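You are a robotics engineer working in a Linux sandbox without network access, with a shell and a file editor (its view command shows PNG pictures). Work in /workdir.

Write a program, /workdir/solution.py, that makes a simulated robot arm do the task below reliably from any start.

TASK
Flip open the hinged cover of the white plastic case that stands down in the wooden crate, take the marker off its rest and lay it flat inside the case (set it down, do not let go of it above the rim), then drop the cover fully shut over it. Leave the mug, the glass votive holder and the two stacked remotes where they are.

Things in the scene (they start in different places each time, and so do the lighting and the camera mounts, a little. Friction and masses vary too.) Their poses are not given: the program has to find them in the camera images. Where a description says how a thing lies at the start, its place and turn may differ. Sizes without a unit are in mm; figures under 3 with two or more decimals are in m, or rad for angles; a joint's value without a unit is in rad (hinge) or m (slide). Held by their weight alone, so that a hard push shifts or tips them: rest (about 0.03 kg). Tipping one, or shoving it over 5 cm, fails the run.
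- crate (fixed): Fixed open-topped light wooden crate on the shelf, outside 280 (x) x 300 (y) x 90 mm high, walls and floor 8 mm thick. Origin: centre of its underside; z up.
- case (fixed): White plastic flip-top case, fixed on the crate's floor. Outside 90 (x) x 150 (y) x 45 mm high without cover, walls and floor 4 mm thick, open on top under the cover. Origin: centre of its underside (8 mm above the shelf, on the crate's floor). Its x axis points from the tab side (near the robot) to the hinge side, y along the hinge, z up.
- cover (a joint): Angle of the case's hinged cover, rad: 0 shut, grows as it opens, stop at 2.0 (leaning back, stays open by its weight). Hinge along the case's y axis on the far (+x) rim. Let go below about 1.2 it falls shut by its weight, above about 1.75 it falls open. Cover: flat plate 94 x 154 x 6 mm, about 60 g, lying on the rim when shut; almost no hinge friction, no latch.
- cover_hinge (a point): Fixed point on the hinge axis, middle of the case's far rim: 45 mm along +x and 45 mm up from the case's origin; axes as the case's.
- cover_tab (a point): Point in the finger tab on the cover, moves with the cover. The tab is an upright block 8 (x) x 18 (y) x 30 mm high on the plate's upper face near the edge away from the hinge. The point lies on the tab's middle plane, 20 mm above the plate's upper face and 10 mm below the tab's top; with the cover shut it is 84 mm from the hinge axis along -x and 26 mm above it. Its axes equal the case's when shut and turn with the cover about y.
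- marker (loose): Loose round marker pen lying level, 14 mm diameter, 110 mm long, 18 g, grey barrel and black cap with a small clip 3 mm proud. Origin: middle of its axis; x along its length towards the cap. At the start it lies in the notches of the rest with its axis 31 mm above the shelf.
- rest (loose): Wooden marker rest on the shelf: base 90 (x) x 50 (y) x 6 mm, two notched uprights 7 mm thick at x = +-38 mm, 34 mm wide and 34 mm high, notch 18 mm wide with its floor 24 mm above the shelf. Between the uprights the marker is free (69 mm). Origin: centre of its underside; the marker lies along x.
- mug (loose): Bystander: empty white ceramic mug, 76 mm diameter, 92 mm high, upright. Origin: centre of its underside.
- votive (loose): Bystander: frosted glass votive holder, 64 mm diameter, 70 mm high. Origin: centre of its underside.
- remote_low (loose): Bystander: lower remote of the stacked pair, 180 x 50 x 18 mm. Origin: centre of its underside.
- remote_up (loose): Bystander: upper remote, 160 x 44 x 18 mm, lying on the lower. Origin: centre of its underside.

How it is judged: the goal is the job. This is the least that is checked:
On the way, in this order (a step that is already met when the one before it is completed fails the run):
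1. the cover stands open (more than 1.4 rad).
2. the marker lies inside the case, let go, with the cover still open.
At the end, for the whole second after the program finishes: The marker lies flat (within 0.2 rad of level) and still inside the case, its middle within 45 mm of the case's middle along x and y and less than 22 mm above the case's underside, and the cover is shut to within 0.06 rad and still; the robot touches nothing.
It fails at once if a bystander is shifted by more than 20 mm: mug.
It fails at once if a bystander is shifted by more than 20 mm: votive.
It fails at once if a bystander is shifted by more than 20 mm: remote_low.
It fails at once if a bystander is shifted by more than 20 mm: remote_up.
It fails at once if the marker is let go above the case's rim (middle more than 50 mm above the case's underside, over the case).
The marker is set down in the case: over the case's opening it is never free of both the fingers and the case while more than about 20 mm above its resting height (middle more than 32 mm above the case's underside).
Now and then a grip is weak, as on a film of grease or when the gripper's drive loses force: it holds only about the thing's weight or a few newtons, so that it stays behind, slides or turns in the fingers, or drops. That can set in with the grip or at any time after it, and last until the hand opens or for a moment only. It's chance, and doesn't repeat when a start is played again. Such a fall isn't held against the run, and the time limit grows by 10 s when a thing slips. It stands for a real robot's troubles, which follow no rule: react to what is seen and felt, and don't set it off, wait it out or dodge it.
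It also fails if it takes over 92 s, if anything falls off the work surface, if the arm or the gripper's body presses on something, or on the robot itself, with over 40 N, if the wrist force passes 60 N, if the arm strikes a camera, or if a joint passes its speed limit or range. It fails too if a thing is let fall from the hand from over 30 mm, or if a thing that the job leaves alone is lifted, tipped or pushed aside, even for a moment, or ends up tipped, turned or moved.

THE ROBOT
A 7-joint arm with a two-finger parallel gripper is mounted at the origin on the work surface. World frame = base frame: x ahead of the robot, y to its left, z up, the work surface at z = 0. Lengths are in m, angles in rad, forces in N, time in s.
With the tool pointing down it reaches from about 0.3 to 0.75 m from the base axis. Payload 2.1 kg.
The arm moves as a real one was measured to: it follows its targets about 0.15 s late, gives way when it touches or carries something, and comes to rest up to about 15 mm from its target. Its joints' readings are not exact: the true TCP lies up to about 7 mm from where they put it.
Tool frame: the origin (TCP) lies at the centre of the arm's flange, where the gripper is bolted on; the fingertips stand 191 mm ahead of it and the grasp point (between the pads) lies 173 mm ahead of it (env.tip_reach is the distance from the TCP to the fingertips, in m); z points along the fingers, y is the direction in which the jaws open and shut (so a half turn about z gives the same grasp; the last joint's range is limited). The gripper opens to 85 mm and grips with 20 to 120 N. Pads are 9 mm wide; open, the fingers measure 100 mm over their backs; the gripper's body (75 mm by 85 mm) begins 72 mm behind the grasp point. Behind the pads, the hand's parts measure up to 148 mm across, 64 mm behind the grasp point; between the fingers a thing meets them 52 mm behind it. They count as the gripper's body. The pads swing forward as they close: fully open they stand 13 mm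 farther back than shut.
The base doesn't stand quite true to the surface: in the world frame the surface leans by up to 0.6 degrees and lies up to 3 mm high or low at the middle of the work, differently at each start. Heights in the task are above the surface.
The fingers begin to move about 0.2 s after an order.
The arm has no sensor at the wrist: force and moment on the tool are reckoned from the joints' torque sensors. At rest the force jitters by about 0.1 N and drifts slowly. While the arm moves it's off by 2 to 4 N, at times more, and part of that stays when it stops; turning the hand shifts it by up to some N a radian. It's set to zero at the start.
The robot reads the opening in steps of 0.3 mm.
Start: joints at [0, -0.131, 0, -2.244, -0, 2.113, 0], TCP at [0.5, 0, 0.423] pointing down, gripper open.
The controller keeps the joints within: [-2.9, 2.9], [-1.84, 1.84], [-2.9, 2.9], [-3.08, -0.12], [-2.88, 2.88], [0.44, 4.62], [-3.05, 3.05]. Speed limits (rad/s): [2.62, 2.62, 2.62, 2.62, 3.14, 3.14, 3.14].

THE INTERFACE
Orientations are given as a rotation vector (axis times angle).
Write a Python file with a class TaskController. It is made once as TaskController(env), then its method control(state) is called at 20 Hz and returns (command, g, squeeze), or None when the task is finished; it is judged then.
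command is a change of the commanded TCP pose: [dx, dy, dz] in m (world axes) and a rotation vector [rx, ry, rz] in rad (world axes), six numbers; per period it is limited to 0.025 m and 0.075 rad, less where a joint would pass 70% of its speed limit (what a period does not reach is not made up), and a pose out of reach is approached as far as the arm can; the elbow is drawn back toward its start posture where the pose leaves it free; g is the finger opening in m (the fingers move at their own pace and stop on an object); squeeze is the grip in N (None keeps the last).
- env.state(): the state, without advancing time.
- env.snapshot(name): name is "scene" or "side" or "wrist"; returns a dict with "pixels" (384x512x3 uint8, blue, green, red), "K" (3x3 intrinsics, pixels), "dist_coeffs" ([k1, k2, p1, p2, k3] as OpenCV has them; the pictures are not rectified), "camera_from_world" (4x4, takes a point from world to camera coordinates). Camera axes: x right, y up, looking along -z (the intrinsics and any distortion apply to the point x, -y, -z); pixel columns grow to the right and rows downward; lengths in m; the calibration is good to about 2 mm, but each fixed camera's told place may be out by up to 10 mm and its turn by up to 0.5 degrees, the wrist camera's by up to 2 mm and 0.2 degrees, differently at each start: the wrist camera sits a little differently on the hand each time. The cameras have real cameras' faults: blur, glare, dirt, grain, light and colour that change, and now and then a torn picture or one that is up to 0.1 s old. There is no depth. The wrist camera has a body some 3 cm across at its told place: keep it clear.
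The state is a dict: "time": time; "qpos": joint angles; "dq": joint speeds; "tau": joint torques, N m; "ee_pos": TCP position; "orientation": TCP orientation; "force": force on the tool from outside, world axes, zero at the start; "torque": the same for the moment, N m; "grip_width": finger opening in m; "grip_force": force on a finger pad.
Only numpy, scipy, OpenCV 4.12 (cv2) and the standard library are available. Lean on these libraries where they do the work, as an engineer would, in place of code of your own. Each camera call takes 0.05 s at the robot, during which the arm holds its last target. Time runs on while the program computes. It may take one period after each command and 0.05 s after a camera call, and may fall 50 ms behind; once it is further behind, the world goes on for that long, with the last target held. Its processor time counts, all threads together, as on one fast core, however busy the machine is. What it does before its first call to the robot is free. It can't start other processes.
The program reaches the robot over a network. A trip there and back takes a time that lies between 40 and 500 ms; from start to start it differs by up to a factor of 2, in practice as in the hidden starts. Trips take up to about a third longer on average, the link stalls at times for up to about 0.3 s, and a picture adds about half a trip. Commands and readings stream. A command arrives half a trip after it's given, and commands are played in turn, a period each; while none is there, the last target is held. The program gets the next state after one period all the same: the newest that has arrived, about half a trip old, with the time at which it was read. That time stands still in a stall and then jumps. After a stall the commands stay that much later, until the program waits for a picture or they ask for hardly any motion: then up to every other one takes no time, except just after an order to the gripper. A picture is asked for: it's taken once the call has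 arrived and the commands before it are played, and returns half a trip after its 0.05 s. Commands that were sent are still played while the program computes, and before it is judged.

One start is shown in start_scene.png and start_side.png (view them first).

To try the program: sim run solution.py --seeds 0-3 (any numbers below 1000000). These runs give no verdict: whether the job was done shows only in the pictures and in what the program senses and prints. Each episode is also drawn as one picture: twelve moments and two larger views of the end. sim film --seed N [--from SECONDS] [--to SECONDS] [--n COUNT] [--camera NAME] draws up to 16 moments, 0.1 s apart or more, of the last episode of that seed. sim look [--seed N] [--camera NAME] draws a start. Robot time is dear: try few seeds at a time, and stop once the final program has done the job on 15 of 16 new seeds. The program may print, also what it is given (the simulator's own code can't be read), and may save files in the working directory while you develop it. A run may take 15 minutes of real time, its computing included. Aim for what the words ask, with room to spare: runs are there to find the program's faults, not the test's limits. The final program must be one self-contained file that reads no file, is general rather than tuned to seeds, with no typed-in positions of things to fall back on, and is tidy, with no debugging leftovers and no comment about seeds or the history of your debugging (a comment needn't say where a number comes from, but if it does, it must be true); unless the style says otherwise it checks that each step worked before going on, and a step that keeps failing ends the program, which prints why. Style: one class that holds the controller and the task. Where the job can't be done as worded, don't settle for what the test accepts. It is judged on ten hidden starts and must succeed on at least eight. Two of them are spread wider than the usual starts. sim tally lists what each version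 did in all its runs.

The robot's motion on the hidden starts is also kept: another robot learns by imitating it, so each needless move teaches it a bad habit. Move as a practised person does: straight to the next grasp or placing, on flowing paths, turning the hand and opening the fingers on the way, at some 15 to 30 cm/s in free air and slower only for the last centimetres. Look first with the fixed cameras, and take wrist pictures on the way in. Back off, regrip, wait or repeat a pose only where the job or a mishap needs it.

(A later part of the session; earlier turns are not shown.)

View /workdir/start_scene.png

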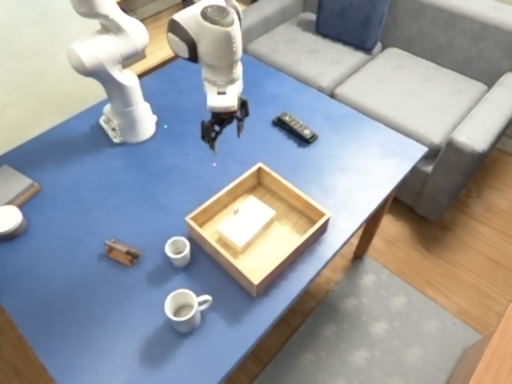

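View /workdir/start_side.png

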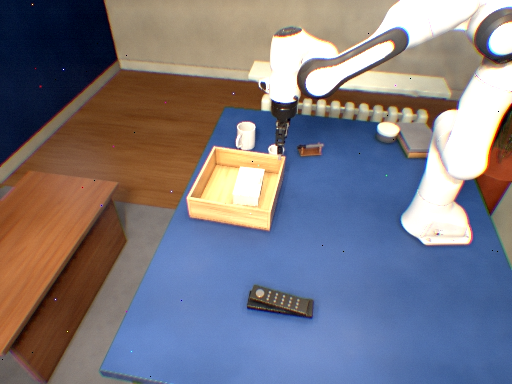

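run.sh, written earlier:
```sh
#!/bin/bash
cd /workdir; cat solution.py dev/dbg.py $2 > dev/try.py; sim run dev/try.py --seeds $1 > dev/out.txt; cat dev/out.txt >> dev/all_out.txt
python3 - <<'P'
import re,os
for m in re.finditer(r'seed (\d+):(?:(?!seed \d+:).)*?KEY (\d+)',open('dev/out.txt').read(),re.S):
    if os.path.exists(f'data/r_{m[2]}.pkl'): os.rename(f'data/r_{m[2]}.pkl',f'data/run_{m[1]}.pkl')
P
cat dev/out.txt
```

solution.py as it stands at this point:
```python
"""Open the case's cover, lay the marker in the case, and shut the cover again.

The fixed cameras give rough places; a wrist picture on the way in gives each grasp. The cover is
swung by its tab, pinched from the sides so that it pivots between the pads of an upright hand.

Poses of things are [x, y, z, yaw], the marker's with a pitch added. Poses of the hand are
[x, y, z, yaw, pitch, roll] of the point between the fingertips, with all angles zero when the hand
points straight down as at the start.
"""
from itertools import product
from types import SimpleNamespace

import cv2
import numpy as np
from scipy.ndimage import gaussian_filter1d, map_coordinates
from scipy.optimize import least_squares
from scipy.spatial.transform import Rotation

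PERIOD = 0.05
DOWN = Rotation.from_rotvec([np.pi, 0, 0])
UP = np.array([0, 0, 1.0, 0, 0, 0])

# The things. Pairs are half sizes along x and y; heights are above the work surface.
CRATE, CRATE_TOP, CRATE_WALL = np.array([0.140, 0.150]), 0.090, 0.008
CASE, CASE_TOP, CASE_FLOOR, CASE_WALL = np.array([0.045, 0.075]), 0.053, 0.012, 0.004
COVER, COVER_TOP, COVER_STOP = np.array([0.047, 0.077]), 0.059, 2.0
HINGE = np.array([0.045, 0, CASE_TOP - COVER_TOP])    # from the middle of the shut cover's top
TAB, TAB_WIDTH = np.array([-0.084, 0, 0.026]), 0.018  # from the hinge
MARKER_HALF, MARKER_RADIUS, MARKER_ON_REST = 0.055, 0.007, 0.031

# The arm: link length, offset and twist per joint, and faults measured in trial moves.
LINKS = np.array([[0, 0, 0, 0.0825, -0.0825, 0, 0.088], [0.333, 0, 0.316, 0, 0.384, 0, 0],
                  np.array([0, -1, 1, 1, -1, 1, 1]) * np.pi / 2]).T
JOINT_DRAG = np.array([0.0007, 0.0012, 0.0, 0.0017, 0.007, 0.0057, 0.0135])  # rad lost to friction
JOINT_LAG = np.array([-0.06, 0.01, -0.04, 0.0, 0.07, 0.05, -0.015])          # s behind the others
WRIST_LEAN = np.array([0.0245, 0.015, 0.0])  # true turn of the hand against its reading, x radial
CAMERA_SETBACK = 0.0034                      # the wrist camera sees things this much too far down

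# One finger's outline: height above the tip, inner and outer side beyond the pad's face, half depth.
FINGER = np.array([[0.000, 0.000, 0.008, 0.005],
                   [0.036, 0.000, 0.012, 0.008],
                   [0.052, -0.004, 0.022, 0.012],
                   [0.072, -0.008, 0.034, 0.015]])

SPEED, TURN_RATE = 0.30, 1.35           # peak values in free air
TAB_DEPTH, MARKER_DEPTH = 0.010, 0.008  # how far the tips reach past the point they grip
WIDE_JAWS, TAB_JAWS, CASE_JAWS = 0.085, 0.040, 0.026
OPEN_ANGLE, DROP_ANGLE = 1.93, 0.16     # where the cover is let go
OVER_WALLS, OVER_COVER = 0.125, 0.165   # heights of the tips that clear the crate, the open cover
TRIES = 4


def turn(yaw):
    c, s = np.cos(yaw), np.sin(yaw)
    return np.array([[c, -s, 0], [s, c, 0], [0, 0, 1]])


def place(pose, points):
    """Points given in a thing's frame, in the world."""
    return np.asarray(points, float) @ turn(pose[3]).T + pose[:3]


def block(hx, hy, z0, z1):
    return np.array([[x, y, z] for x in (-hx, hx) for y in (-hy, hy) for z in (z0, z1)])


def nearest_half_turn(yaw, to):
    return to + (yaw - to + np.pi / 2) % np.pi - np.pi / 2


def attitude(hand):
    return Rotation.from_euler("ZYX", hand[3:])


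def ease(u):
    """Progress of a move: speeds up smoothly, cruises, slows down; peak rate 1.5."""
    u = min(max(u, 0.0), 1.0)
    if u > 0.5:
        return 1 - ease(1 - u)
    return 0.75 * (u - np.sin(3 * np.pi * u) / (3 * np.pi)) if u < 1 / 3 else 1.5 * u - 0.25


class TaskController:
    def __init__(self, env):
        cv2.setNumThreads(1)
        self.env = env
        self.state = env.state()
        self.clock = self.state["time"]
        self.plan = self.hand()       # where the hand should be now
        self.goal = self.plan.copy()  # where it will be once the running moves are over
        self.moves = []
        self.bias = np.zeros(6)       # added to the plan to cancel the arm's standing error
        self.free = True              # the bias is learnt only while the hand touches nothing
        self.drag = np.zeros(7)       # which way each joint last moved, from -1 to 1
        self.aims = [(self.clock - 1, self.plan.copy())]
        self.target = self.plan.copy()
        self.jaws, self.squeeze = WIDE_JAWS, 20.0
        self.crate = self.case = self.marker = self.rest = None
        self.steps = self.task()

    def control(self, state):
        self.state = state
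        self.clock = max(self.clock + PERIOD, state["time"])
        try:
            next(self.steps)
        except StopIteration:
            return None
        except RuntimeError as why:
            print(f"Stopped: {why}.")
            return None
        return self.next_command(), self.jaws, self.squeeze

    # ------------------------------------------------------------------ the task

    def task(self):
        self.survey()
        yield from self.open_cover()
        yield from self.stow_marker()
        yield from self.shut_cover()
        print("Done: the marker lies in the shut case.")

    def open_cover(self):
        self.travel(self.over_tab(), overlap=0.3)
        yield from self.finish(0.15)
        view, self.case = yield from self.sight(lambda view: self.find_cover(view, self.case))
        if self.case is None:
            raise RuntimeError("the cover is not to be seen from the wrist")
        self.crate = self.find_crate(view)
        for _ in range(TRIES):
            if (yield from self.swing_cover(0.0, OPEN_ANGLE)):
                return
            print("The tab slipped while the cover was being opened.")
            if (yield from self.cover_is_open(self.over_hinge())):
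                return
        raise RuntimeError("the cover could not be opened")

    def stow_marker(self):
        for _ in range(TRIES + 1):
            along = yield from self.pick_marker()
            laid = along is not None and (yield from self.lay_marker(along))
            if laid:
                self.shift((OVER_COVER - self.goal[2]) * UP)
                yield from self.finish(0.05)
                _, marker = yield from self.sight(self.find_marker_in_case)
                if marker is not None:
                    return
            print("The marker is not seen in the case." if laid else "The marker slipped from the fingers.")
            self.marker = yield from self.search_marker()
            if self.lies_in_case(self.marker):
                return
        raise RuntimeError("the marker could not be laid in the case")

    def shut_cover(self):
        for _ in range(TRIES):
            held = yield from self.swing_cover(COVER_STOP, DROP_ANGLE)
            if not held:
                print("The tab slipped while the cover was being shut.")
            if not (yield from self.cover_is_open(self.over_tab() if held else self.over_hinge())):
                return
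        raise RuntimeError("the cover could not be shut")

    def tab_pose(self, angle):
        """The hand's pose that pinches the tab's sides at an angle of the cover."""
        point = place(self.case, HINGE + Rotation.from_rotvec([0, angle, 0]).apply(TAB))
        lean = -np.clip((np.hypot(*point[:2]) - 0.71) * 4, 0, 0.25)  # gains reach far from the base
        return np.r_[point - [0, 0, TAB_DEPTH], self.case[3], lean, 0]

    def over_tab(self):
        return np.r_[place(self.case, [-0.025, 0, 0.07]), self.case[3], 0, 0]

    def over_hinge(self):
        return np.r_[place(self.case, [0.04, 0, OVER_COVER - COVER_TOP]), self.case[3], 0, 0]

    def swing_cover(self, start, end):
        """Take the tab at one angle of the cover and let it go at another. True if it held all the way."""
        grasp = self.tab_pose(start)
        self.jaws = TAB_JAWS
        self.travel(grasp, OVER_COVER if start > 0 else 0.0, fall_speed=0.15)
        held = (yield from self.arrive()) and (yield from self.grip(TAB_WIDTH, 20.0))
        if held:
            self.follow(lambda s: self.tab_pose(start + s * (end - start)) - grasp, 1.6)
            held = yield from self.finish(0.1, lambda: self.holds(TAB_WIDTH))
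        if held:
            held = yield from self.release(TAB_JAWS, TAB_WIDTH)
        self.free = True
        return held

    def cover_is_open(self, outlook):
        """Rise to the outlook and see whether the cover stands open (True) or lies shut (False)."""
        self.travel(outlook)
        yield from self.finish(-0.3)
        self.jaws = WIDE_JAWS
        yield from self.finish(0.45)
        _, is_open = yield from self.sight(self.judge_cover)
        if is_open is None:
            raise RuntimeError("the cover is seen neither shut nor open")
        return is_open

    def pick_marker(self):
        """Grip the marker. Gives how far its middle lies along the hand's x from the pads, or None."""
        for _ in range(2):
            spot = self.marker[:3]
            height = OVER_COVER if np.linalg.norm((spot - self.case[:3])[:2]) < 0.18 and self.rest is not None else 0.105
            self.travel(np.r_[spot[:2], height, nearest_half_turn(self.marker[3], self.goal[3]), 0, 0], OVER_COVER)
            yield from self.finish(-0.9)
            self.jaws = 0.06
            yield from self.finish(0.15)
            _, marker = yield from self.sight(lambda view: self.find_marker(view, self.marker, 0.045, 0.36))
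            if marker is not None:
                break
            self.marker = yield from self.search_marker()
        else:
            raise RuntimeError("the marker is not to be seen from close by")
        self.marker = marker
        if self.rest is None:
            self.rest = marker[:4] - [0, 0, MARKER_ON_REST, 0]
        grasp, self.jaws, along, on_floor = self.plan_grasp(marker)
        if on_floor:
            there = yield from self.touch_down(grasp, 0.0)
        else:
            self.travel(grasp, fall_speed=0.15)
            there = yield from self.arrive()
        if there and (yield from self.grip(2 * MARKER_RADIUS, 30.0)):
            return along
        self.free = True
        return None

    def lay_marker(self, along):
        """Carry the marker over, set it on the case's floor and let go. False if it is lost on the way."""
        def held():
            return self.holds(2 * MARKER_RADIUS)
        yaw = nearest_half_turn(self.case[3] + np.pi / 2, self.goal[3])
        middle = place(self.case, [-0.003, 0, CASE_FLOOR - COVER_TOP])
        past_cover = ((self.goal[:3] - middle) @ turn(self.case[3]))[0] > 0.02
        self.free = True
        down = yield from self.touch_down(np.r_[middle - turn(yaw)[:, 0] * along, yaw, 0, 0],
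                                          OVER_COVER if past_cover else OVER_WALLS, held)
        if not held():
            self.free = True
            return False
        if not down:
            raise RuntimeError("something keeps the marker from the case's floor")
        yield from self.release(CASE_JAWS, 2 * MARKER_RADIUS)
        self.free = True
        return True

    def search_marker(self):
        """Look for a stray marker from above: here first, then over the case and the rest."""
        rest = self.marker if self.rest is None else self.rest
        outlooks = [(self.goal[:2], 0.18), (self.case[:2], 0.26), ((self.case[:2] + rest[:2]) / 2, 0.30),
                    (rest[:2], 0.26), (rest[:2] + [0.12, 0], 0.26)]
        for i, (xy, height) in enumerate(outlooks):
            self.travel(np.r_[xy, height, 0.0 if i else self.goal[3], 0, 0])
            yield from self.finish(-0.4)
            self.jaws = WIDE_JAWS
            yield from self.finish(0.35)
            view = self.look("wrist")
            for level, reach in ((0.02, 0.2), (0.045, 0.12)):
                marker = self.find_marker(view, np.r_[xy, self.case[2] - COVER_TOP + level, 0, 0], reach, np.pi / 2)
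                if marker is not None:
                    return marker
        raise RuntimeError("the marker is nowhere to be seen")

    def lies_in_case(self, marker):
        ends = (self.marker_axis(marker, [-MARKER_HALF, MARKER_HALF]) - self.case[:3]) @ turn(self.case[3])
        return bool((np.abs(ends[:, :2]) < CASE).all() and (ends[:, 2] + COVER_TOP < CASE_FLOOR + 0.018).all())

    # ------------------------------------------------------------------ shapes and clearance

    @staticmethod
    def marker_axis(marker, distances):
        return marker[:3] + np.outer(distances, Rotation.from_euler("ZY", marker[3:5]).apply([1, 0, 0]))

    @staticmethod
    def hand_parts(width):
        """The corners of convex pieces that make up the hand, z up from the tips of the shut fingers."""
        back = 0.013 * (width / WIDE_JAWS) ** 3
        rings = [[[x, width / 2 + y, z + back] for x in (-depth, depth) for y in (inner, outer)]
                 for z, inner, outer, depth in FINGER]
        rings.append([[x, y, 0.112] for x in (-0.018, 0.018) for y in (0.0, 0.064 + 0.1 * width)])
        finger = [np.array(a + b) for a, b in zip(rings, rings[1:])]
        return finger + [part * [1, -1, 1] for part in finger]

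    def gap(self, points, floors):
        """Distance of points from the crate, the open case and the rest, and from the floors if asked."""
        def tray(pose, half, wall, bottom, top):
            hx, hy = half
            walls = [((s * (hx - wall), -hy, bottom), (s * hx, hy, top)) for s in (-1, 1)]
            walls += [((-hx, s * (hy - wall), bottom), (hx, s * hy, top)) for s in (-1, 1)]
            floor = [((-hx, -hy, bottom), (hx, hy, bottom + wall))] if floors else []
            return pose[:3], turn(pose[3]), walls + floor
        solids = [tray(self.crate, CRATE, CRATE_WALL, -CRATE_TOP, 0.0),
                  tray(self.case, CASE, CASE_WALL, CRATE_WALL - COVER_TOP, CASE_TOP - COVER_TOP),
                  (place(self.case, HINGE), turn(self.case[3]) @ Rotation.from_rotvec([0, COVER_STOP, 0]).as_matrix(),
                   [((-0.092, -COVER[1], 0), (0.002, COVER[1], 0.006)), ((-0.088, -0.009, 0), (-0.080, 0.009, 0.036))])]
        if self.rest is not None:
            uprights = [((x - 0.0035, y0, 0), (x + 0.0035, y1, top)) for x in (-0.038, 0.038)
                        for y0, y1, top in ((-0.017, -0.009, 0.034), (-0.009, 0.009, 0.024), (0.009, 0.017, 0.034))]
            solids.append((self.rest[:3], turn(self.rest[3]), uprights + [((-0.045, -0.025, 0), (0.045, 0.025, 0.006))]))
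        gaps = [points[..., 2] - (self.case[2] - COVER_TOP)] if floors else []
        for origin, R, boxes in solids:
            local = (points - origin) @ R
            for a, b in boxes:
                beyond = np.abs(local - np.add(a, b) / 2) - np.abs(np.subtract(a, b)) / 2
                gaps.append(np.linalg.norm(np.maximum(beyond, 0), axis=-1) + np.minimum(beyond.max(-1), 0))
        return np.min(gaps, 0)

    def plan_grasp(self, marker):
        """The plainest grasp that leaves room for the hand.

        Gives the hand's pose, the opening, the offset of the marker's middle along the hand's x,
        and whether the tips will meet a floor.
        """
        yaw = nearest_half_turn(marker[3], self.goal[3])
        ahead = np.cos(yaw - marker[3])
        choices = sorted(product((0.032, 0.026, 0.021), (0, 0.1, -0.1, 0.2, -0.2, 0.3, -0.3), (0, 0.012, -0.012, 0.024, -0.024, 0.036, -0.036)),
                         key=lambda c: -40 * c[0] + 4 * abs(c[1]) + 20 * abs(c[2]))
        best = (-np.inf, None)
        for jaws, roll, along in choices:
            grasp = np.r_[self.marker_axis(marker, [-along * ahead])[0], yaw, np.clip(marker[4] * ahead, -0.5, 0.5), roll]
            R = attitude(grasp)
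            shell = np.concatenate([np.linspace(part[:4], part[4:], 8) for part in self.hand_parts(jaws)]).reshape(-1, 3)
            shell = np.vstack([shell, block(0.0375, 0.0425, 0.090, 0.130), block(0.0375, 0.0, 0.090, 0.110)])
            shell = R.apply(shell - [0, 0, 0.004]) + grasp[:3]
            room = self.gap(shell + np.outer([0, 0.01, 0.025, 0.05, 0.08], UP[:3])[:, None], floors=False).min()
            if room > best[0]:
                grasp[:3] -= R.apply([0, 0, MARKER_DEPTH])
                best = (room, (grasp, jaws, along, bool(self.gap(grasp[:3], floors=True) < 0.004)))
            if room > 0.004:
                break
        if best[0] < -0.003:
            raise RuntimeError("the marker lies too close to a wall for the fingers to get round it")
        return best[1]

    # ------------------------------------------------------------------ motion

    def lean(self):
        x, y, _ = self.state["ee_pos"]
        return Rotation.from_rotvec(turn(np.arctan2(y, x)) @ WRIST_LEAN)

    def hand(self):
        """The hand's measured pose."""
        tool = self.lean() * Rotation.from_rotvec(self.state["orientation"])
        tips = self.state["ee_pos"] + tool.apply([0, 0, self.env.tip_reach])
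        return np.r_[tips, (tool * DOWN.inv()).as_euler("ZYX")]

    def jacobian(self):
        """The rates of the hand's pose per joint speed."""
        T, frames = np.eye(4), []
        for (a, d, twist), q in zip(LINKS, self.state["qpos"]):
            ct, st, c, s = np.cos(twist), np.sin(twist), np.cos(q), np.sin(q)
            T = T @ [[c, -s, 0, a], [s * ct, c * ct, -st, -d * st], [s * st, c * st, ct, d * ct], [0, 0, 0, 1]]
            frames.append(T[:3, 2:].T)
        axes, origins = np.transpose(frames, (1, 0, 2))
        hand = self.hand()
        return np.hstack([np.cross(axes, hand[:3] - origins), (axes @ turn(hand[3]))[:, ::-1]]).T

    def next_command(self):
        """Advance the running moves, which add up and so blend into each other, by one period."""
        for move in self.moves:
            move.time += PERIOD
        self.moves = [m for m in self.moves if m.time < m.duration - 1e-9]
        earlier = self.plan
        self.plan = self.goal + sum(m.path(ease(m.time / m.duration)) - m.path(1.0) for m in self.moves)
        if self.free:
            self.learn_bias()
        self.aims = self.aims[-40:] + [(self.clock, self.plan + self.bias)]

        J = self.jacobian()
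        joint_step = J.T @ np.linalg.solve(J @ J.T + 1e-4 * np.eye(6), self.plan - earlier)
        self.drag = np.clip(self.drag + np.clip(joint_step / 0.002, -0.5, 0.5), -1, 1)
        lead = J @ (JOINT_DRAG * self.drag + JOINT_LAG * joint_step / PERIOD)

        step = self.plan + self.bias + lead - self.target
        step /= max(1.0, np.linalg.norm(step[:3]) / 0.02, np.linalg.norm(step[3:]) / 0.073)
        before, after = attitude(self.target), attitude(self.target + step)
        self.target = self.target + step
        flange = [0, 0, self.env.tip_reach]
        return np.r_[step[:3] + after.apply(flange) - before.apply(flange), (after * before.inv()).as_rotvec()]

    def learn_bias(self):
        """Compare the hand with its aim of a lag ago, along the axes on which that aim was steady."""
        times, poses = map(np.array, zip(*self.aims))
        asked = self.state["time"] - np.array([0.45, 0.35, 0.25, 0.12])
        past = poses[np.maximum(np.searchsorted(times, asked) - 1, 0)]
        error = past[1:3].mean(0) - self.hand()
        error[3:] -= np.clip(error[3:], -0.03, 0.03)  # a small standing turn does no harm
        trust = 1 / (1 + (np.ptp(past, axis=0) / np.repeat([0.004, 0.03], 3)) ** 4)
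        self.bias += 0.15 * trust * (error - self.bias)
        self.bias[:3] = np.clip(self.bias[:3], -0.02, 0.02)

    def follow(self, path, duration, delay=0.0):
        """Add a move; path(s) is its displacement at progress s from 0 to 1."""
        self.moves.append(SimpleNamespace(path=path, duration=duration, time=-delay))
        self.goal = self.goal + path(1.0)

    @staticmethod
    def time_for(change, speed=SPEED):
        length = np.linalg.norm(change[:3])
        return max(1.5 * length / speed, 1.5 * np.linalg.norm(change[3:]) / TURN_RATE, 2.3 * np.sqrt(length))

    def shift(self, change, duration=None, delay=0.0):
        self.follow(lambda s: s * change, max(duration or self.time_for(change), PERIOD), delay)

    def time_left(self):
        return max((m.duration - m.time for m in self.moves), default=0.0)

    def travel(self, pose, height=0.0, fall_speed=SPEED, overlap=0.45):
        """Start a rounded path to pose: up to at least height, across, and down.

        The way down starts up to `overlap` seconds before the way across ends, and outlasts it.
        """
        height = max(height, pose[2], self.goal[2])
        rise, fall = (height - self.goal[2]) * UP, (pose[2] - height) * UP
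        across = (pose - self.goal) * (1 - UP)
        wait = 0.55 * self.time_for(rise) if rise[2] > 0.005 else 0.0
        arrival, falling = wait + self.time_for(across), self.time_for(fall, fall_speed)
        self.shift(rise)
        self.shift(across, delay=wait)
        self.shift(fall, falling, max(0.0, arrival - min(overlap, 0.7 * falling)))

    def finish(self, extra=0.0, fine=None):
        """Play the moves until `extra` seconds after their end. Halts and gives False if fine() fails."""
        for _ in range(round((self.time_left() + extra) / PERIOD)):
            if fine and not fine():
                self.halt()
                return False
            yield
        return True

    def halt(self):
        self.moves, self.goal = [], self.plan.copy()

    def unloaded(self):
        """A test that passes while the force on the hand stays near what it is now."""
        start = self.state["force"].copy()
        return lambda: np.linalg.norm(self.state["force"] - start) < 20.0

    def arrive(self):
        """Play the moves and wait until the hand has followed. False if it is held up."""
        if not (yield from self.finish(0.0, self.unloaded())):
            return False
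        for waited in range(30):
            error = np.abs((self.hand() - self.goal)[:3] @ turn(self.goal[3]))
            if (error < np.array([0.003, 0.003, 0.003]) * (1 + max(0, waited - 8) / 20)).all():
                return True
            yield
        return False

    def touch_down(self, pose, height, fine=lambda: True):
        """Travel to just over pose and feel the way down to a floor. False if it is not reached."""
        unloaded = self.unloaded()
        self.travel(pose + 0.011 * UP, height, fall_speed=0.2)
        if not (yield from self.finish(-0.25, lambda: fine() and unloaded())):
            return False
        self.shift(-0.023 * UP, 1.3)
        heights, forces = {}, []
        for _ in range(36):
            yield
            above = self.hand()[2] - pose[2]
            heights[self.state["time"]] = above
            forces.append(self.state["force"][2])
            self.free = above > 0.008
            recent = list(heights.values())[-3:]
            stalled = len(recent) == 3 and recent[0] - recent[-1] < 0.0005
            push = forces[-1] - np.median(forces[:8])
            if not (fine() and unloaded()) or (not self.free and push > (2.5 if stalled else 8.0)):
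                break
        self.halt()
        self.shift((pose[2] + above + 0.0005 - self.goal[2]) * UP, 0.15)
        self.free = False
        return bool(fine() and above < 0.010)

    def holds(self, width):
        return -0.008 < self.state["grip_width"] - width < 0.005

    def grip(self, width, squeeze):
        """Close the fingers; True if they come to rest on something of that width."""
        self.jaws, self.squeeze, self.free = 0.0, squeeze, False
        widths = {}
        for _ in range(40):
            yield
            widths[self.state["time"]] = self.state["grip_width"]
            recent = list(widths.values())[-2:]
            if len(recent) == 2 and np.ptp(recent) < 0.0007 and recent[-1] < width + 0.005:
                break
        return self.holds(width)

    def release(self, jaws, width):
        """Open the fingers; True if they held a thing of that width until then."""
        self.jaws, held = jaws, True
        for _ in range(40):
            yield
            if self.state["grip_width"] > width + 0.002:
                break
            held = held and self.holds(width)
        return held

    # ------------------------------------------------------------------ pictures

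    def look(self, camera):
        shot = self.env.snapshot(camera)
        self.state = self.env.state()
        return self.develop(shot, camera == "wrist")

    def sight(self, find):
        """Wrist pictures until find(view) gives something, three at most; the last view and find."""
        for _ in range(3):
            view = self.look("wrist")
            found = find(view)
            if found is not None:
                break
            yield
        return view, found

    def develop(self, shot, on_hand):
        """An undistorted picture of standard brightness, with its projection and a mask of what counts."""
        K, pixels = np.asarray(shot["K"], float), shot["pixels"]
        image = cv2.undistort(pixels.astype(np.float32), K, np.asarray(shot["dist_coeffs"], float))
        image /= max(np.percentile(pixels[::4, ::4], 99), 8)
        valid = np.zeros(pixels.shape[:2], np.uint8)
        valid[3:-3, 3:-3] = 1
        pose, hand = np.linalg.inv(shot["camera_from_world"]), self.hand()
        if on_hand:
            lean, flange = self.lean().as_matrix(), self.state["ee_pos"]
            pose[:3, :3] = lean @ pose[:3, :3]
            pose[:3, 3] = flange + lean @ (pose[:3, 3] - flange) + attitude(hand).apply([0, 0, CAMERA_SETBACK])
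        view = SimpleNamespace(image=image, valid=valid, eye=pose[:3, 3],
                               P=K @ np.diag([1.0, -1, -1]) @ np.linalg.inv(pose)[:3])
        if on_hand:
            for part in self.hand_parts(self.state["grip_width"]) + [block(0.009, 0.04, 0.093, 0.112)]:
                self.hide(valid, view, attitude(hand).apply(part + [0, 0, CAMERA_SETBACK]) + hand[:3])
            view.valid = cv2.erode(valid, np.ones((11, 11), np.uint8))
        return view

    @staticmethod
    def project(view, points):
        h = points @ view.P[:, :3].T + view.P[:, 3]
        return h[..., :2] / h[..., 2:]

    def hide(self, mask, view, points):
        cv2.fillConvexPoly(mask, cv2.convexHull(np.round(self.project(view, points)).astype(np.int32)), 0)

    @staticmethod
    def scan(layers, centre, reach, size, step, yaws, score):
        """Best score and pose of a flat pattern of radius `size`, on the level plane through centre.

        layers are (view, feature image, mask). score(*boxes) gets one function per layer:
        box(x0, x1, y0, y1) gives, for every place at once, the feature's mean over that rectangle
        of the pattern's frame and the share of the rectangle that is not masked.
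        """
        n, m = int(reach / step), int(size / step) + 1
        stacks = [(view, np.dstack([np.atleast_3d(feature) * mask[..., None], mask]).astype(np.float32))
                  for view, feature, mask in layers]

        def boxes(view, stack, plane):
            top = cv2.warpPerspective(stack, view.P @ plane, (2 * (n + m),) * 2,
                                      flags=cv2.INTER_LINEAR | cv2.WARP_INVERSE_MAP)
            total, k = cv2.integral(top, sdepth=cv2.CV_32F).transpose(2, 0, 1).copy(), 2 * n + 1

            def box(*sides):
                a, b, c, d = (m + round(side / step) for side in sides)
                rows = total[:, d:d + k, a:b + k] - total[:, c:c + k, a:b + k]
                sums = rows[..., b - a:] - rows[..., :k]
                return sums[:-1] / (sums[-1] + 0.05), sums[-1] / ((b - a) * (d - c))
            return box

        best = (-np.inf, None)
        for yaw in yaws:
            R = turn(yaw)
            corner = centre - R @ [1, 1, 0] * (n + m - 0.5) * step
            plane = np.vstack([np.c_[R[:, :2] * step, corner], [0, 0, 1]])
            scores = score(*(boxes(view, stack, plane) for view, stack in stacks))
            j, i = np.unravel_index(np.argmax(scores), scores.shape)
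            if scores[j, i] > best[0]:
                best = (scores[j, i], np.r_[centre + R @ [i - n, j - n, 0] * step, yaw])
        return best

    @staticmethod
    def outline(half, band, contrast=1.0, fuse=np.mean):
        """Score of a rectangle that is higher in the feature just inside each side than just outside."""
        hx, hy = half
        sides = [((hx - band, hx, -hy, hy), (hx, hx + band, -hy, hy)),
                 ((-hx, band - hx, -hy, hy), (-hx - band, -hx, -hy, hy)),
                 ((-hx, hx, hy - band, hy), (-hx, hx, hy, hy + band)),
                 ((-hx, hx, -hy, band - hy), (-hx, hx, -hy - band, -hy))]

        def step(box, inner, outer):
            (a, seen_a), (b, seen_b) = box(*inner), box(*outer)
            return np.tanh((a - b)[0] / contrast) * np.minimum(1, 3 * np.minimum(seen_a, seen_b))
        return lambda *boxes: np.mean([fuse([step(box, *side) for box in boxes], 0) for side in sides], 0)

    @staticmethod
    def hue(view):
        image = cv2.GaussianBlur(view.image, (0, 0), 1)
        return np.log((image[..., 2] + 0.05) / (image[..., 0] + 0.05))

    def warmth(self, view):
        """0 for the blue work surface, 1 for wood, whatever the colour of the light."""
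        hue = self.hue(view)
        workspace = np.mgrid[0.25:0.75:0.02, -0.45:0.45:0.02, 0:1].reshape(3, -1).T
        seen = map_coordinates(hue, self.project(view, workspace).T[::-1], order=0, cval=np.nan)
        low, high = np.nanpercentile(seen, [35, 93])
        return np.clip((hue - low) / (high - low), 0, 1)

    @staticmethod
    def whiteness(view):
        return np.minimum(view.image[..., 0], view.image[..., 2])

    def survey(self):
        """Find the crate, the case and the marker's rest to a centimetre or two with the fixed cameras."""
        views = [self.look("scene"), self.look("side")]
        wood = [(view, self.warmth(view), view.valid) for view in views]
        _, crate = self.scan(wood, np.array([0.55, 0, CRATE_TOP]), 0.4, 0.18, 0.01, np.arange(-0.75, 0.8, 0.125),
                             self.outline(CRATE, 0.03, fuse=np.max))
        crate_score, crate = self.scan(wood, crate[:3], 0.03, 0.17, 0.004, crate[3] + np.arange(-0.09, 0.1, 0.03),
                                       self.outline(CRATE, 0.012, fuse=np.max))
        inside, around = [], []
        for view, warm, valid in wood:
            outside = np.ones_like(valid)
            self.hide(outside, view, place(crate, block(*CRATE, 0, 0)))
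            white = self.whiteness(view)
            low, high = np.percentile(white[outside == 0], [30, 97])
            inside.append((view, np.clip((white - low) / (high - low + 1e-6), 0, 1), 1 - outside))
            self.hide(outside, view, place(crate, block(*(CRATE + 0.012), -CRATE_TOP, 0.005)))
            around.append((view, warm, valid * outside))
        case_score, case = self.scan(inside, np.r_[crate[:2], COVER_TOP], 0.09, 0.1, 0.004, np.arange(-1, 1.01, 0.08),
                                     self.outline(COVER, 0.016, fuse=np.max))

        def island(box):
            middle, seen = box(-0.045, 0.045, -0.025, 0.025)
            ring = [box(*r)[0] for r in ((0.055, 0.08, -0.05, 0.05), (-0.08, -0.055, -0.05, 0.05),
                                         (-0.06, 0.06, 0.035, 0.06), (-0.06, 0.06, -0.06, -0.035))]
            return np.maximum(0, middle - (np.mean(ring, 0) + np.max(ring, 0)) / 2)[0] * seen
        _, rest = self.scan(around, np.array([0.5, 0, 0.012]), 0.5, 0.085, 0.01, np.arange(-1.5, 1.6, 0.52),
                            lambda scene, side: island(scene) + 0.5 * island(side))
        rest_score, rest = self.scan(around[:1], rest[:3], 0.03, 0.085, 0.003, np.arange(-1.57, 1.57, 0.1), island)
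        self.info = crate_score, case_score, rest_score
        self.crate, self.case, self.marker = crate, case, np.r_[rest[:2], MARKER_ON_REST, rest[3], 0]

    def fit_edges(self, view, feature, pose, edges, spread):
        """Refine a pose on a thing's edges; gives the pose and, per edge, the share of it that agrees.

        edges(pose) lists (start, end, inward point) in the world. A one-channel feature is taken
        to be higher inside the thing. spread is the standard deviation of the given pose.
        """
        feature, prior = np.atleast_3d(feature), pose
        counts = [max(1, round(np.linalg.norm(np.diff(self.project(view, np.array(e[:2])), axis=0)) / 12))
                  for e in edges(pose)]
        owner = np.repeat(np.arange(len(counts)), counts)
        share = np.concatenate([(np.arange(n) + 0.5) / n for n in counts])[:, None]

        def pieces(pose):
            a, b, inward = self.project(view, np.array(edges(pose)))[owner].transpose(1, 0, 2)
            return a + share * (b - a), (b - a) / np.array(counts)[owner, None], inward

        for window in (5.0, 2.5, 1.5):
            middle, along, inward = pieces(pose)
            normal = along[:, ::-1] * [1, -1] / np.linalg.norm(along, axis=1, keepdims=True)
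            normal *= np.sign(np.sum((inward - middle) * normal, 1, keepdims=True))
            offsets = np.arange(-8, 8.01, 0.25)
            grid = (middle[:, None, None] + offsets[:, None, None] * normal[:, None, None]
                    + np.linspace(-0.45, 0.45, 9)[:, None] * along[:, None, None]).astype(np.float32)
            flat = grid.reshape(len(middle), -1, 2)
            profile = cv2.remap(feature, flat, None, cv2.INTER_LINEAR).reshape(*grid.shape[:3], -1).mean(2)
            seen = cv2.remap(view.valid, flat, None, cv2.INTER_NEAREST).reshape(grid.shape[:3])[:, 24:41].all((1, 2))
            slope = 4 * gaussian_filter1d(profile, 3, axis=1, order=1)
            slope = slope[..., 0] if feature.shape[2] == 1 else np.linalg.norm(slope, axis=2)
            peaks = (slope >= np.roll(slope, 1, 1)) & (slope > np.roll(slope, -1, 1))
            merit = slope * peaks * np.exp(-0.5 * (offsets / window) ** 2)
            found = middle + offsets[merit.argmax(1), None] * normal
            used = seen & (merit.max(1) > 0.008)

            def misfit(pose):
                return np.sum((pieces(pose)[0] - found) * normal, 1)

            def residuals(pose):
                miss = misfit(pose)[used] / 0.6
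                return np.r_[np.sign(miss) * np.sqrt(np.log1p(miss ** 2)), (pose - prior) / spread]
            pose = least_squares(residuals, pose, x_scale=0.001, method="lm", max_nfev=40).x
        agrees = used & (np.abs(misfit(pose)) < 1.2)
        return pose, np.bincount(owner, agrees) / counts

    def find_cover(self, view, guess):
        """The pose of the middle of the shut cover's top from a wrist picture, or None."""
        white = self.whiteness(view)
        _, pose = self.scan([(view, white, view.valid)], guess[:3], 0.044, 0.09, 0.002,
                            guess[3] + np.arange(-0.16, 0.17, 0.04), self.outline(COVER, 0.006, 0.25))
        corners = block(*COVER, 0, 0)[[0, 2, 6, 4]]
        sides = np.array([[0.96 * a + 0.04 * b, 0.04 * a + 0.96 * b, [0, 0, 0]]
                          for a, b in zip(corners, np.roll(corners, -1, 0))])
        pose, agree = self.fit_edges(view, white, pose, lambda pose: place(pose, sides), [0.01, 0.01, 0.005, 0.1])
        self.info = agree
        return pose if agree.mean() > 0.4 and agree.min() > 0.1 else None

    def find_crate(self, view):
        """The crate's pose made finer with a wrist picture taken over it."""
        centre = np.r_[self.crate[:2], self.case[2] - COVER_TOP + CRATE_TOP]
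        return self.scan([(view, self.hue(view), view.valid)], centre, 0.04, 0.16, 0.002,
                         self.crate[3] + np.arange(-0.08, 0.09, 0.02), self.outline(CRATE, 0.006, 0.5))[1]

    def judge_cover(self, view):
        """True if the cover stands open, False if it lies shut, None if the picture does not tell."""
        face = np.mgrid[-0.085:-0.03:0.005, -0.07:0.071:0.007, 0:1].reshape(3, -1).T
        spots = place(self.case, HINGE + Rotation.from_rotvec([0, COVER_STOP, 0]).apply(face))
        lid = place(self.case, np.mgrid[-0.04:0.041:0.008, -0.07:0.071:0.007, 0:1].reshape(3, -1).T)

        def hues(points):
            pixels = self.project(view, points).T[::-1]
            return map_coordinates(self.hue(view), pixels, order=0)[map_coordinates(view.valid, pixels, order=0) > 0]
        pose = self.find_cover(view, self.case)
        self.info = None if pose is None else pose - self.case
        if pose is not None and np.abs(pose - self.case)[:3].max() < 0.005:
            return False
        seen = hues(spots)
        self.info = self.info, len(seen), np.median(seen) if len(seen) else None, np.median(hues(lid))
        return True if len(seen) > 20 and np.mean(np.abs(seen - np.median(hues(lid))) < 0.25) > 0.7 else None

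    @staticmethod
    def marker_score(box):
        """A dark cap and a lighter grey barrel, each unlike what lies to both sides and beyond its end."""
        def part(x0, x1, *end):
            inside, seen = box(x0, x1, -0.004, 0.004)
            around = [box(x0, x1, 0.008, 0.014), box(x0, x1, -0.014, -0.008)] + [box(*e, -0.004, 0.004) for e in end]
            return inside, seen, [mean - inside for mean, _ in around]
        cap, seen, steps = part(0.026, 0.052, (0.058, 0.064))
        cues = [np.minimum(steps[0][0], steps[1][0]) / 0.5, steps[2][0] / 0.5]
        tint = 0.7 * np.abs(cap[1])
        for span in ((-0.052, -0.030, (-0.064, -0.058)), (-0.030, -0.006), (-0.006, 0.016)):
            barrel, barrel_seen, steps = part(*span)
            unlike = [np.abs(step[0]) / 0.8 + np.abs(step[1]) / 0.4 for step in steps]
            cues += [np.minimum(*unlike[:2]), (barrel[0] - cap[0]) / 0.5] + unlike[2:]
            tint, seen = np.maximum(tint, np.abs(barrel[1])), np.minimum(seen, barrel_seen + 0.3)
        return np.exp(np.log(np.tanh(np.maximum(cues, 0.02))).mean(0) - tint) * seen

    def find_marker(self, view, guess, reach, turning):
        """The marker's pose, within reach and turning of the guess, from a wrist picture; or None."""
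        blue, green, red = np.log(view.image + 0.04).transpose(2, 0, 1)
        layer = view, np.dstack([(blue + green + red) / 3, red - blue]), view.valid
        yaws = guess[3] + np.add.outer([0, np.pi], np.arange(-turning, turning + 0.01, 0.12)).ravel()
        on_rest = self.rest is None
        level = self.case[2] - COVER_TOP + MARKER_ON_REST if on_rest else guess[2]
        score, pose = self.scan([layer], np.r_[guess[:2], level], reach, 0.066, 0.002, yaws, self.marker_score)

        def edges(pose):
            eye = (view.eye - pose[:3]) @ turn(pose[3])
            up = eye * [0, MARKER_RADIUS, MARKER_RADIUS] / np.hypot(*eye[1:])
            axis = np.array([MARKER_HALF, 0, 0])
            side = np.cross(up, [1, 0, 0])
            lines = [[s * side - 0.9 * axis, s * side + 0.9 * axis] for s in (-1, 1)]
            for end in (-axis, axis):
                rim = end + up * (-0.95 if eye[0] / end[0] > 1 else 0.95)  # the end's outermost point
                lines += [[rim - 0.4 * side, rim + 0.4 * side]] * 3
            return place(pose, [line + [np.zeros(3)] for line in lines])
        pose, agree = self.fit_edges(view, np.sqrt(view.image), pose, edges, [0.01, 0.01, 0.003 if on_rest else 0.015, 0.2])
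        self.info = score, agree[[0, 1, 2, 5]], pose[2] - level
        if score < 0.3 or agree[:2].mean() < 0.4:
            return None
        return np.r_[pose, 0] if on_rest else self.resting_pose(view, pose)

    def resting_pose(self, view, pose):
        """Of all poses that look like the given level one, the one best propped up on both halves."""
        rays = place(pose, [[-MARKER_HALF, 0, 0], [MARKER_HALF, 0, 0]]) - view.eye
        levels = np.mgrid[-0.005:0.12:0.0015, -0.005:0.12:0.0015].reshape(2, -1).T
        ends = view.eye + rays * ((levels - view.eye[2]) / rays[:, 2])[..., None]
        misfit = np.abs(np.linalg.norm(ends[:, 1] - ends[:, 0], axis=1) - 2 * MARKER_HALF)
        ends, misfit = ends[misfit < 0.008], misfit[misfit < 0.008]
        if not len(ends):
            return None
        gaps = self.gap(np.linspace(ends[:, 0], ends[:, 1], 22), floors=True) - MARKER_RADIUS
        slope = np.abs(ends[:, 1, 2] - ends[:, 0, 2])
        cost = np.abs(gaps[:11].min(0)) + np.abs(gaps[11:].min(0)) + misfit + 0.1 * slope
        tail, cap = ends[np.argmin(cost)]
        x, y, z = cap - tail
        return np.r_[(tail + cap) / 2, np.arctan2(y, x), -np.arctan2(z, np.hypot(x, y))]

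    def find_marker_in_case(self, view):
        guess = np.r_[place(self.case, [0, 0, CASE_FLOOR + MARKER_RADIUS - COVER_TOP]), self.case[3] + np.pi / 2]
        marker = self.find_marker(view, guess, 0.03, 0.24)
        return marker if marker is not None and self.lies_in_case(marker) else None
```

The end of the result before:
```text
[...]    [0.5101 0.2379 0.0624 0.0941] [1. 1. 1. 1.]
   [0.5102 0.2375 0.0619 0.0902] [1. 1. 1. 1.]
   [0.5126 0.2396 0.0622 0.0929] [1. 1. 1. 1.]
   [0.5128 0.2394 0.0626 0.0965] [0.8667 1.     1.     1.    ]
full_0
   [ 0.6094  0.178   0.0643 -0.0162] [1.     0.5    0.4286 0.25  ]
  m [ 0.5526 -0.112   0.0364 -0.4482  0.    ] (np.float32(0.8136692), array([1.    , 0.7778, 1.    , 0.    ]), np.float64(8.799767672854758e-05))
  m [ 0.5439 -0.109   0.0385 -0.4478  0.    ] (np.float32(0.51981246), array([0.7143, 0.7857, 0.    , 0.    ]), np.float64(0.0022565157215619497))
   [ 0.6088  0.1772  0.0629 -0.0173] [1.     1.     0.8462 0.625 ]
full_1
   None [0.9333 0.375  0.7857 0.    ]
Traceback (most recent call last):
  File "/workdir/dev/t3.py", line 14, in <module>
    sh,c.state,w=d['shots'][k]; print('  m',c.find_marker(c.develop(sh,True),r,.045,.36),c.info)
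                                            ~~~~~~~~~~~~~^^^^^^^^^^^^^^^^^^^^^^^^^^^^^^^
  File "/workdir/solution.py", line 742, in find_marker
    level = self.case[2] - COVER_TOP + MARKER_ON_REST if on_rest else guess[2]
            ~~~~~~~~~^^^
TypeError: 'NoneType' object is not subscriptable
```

```bash
cd /workdir; python3 - <<'E'
s=open('solution.py').read()
def rep(a,b):
    global s
    assert a in s,a
    s=s.replace(a,b)
rep("agree.min() > 0.1","np.sort(agree)[1] > 0.25")
rep("""            self.travel(np.r_[spot[:2], height, nearest_half_turn(self.marker[3], self.goal[3]), 0, 0], OVER_COVER)
""","""            yaw = nearest_half_turn(self.marker[3], self.goal[3])
            self.travel(np.r_[spot[:2] + 0.012 * turn(yaw)[:2, 0], height, yaw, 0, 0], OVER_COVER)
""")
open('solution.py','w').write(s)
E
wc -l solution.py; dev/run.sh 0-5
```

```text
781 solution.py
seed 0: ran (22.33 s, 0.12 s of it while the program computed)
  peaks (forces smoothed over 0.04 s; joint_speed as a share of its limit): {'wrist_N': 8.89, 'joint_speed': 0.54}
  printed:
    KEY 42054545
    0.27 survey None (np.float32(0.2981963), np.float32(0.62070274), np.float32(0.71701705))
    2.12 find_cover [ 0.6093  0.1775  0.0635 -0.0187] [1.     0.5    0.7857 0.5   ]
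    3.14 arrive True [-2.3 -0.3 -1.8]
    3.69 grip True (array([-0.2, -0.8, -0.4]), 0.0169)
    5.73 release True ('', 0.0228)
    8.17 find_marker [ 0.553  -0.1119  0.0336 -0.4452  0.    ] (np.float32(0.8385131), array([1. , 0.8, 1. , 1. ]), np.float64(-0.0019194290282970525))
    8.17 plan_grasp (array([ 0.553 , -0.1119,  0.0256, -0.4452,  0.    ,  0.    ]), 0.032, 0, False) 
    9.06 arrive True [-2.9 -1.1  2. ]
    9.61 grip True (array([1.4, 0.4, 0.3]), 0.0116)
    12.45 touch_down True [-8.3485  0.4123 -0.1268]
    12.82 release True ('', 0.0186)
    13.96 find_marker [ 0.6143  0.1677  0.0235 -1.5816 -0.    ] (np.float32(0.5467865), array([1.   , 0.625, 1.   , 1.   ]), np.float64(-0.020193913277419987))
    13.96 lies_in_case True 
    17.12 arrive True [ 5.3  0.  -0.8]
    17.67 grip True (array([ 1.3, -3.5,  0.8]), 0.0166)
    19.77 release True ('', 0.0228)
    21.00 find_cover [ 0.609   0.1774  0.0632 -0.0163] [1.     0.5    0.8462 0.5   ]
    21.00 judge_cover False [-0.0003 -0.0002 -0.0003  0.0024]
    Done: the marker lies in the shut case.
seed 1: ran (24.0 s, 0.07 s of it while the program computed)
  peaks (forces smoothed over 0.04 s; joint_speed as a share of its limit): {'wrist_N': 11.99, 'joint_speed': 0.43}
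  printed:
    KEY 43575141
    0.34 survey None (np.float32(0.37581053), np.float32(0.5625279), np.float32(0.68767846))
    2.19 find_cover [0.5408 0.2015 0.0563 0.1043] [0.9333 0.5    0.8571 0.    ]
    3.27 arrive True [-3.  -1.  -1.9]
    3.83 grip True (array([0.1, 0.4, 0.2]), 0.0169)
    5.92 release True ('', 0.0206)
    9.50 find_marker [ 0.4627 -0.2997  0.0323 -0.2988  0.    ] (np.float32(0.92095846), array([0.9, 1. , 1. , 1. ]), np.float64(0.003954475748128773))
    9.50 plan_grasp (array([ 0.4627, -0.2997,  0.0243, -0.2988,  0.    ,  0.    ]), 0.032, 0, False) 
    10.70 arrive True [-2.2  0.7 -0.6]
    11.25 grip True (array([1.1, 1.4, 0.9]), 0.0116)
    14.79 touch_down True [-11.9679  -2.1647   3.6072]
    15.25 release True ('', 0.0251)
    16.46 find_marker [ 0.5449  0.2017  0.0168 -1.4468 -0.013 ] (np.float32(0.7520295), array([1.   , 0.625, 1.   , 1.   ]), np.float64(0.016143783831615535))
    16.46 lies_in_case True 
    18.68 arrive True [ 2.6  0.  -1.4]
    19.29 grip True (array([ 4.5, -3.2, -2.4]), 0.0166)
    21.39 release True ('', 0.0228)
    22.65 find_cover [0.5406 0.1998 0.0564 0.1049] [0.9333 0.     0.8571 0.625 ]
    22.65 judge_cover False [-0.0002 -0.0017  0.0001  0.0006]
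    Done: the marker lies in the shut case.
seed 2: ran (21.94 s, 0.18 s of it while the program computed)
  peaks (forces smoothed over 0.04 s; joint_speed as a share of its limit): {'wrist_N': 10.79, 'joint_speed': 0.4}
  printed:
    KEY 42068583
    0.37 survey None (np.float32(0.32993394), np.float32(0.579183), np.float32(0.64537895))
    2.09 find_cover [ 0.5987  0.1234  0.0587 -0.3318] [1.     1.     0.7857 0.625 ]
    3.09 arrive True [-3.  -2.1 -1.4]
    3.60 grip True (array([-0.9, -0.9,  0.1]), 0.0169)
    5.64 release True ('', 0.0243)
    8.12 find_marker [ 0.4532 -0.1493  0.0282 -0.2643  0.    ] (np.float32(0.64295983), array([0.8, 1. , 1. , 1. ]), np.float64(-0.0025005015831754893))
    8.12 plan_grasp (array([ 0.4532, -0.1493,  0.0202, -0.2643,  0.    ,  0.    ]), 0.032, 0, False) 
    9.32 arrive True [-2.5 -0.6 -1.5]
    9.82 grip True (array([0.6, 0.2, 0.1]), 0.0116)
    12.47 touch_down True [-5.9764  5.5887  3.9611]
    12.87 release True ('', 0.0169)
    14.05 find_marker [ 0.5679  0.1173  0.0213 -2.1216 -0.0415] (np.float32(0.4299408), array([0.5, 0.5, 0. , 1. ]), np.float64(-0.004036247875274108))
    14.05 lies_in_case True 
    16.62 arrive True [-2.6 -3.1  2.2]
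    17.17 grip True (array([-2.9, -4.3,  1. ]), 0.0169)
    19.31 release True ('', 0.0203)
    20.61 find_cover [ 0.5983  0.1236  0.0584 -0.3311] [1.     0.5    0.8571 0.625 ]
    20.61 judge_cover False [-0.0004  0.0001 -0.0003  0.0007]
    Done: the marker lies in the shut case.
seed 3: ran (28.29 s, 0.56 s of it while the program computed)
  peaks (forces smoothed over 0.04 s; joint_speed as a share of its limit): {'wrist_N': 19.14, 'joint_speed': 0.42}
  printed:
    KEY 41696881
    0.28 survey None (np.float32(0.36373475), np.float32(0.5961289), np.float32(0.54985297))
    1.87 find_cover [ 0.514   0.1086  0.0574 -0.1333] [1.     0.375  0.9286 0.375 ]
    2.87 arrive True [-2.6 -1.5 -2. ]
    3.42 grip True (array([ 0.1, -0.2,  0. ]), 0.0169)
    5.47 release True ('', 0.0254)
    8.53 find_marker [ 0.5275 -0.3496  0.0296  0.2508  0.    ] (np.float32(0.8563819), array([0.9, 1. , 1. , 1. ]), np.float64(0.00020697848700036367))
    8.53 plan_grasp (array([ 0.5275, -0.3496,  0.0216,  0.2508,  0.    ,  0.    ]), 0.032, 0, False) 
    9.47 arrive True [-1.   2.6  0.8]
    9.97 grip True (array([ 0.4,  1.4, -0.8]), 0.0116)
    10.47 touch_down False [  22.0893 -459.1817   31.0454]
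    The marker slipped from the fingers.
    11.65 find_marker [ 0.5305 -0.3505  0.0295  0.2609 -0.    ] (np.float32(0.8116916), array([1.    , 0.8571, 1.    , 1.    ]), np.float64(0.007567320637454897))
    11.65 search_marker [ 0.5305 -0.3505  0.0295  0.2609 -0.    ] 
    11.65 lies_in_case False 
    12.92 find_marker [ 0.5307 -0.3529  0.0295  0.1948  0.0546] (np.float32(0.8649617), array([0.6, 0.8, 1. , 1. ]), np.float64(-0.004220501539331865))
    12.92 plan_grasp (array([ 0.5303, -0.3529,  0.0215,  0.1948,  0.0546,  0.    ]), 0.032, 0, False) 
    14.19 arrive True [-2.6  0.7 -1.8]
    14.68 grip True (array([-0.6, -0.2, -0.3]), 0.0116)
    18.99 touch_down True [-3.3422  0.4252 -0.3249]
    19.50 release True ('', 0.0186)
    20.77 find_marker [ 0.5085  0.1103  0.0175  1.4833 -0.    ] (np.float32(0.57697225), array([0.875, 1.   , 1.   , 1.   ]), np.float64(-0.005187650635642761))
    20.77 lies_in_case True 
    23.19 arrive True [-3.1 -1.3 -2.6]
    23.73 grip True (array([-1.1, -3.6, -0.8]), 0.0169)
    25.78 release True ('', 0.0228)
    26.95 find_cover [ 0.5141  0.1085  0.057  -0.1332] [1.     0.5    0.8571 0.625 ]
    26.95 judge_cover False [ 0.0002 -0.0001 -0.0004  0.0001]
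    Done: the marker lies in the shut case.
seed 4: ran (22.62 s, 0.08 s of it while the program computed)
  peaks (forces smoothed over 0.04 s; joint_speed as a share of its limit): {'wrist_N': 18.6, 'joint_speed': 0.4}
  printed:
    KEY 41374488
    0.36 survey None (np.float32(0.30894276), np.float32(0.591231), np.float32(0.6987941))
    1.81 find_cover [ 0.5953  0.0118  0.06   -0.2714] [1.     0.5    0.8571 0.5   ]
    2.85 arrive True [-3.  -1.8 -1.6]
    3.41 grip True (array([-0.4,  0. ,  0.5]), 0.0169)
    5.56 release True ('', 0.0279)
    8.26 find_marker [ 0.484  -0.3141  0.0314  0.0386  0.    ] (np.float32(0.82727915), array([1., 1., 1., 1.]), np.float64(-0.0005738668176316422))
    8.26 plan_grasp (array([ 0.484 , -0.3141,  0.0234,  0.0386,  0.    ,  0.    ]), 0.032, 0, False) 
    9.27 arrive True [-1.9  0.6 -0.6]
    9.81 grip True (array([-0.5,  0.8, -1.4]), 0.0116)
    13.06 touch_down True [-2.2116  2.6421  2.4482]
    13.49 release True ('', 0.0183)
    14.75 find_marker [ 0.5927  0.0108  0.0205  1.2905 -0.    ] (np.float32(0.54209524), array([0.125, 1.   , 1.   , 1.   ]), np.float64(0.010132401810644183))
    14.75 lies_in_case True 
    17.32 arrive True [-3.5 -3.2  1. ]
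    17.93 grip True (array([-2.2, -3.8,  2.5]), 0.0169)
    20.03 release True ('', 0.024)
    21.27 find_cover [ 0.5953  0.0117  0.0594 -0.2729] [1.     0.5    0.8571 0.625 ]
    21.27 judge_cover False [ 0.     -0.0002 -0.0006 -0.0014]
    Done: the marker lies in the shut case.
seed 5: ran (24.59 s, 0.28 s of it while the program computed)
  peaks (forces smoothed over 0.04 s; joint_speed as a share of its limit): {'wrist_N': 12.82, 'joint_speed': 0.51}
  printed:
    KEY 42903209
    0.47 survey None (np.float32(0.37086552), np.float32(0.5364155), np.float32(0.59463054))
    2.22 find_cover [ 0.4946  0.1818  0.0563 -0.2815] [1.     0.     0.9286 0.375 ]
    3.08 arrive True [-2.7 -2.3  2.2]
    3.67 grip True (array([-0.6, -0.6, -0.8]), 0.0172)
    5.77 release True ('', 0.0217)
    9.16 find_marker [ 0.3608 -0.2929  0.028  -0.3439  0.    ] (np.float32(0.82418996), array([0.9, 1. , 1. , 1. ]), np.float64(-0.0002752115596705261))
    9.16 plan_grasp (array([ 0.3608, -0.2929,  0.02  , -0.3439,  0.    ,  0.    ]), 0.032, 0, False) 
    10.51 arrive True [-2.2  0.5  0.2]
    11.15 grip True (array([1.5, 0.2, 1.7]), 0.0113)
    14.87 touch_down True [-10.3729   0.1415   5.8146]
    15.40 release True ('', 0.0259)
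    16.65 find_marker [ 0.4802  0.1813  0.0363 -1.862  -0.2968] (np.float32(0.65497607), array([0.5 , 0.75, 1.  , 0.  ]), np.float64(0.05079122028946816))
    16.65 lies_in_case False 
    16.98 find_marker [ 0.4807  0.1836  0.0542 -1.8455 -0.0382] (np.float32(0.6374157), array([0.75 , 0.875, 1.   , 0.   ]), np.float64(0.05960376295148497))
    16.98 lies_in_case False 
    17.27 find_marker [ 0.4827  0.1831  0.0167 -1.846  -0.0133] (np.float32(0.6423177), array([0.5, 1. , 1. , 0. ]), np.float64(0.010511693140563716))
    17.27 lies_in_case True 
    19.46 arrive True [ 3.   0.7 -2.6]
    20.01 grip True (array([ 3.1, -3.4, -2.1]), 0.0169)
    22.07 release True ('', 0.0254)
    23.26 find_cover [ 0.4947  0.1818  0.0563 -0.2809] [1.     0.     0.8571 0.625 ]
    23.26 judge_cover False [ 0.0001 -0.      0.      0.0006]
    Done: the marker lies in the shut case.
seed 0 drawn, picture: /workdir/pics/film_39_0.png
seed 1 drawn, picture: /workdir/pics/film_39_1.png
seed 2 drawn, picture: /workdir/pics/film_39_2.png
seed 3 drawn, picture: /workdir/pics/film_39_3.png
seed 4 drawn, picture: /workdir/pics/film_39_4.png
seed 5 drawn, picture: /workdir/pics/film_39_5.png
6 run
```

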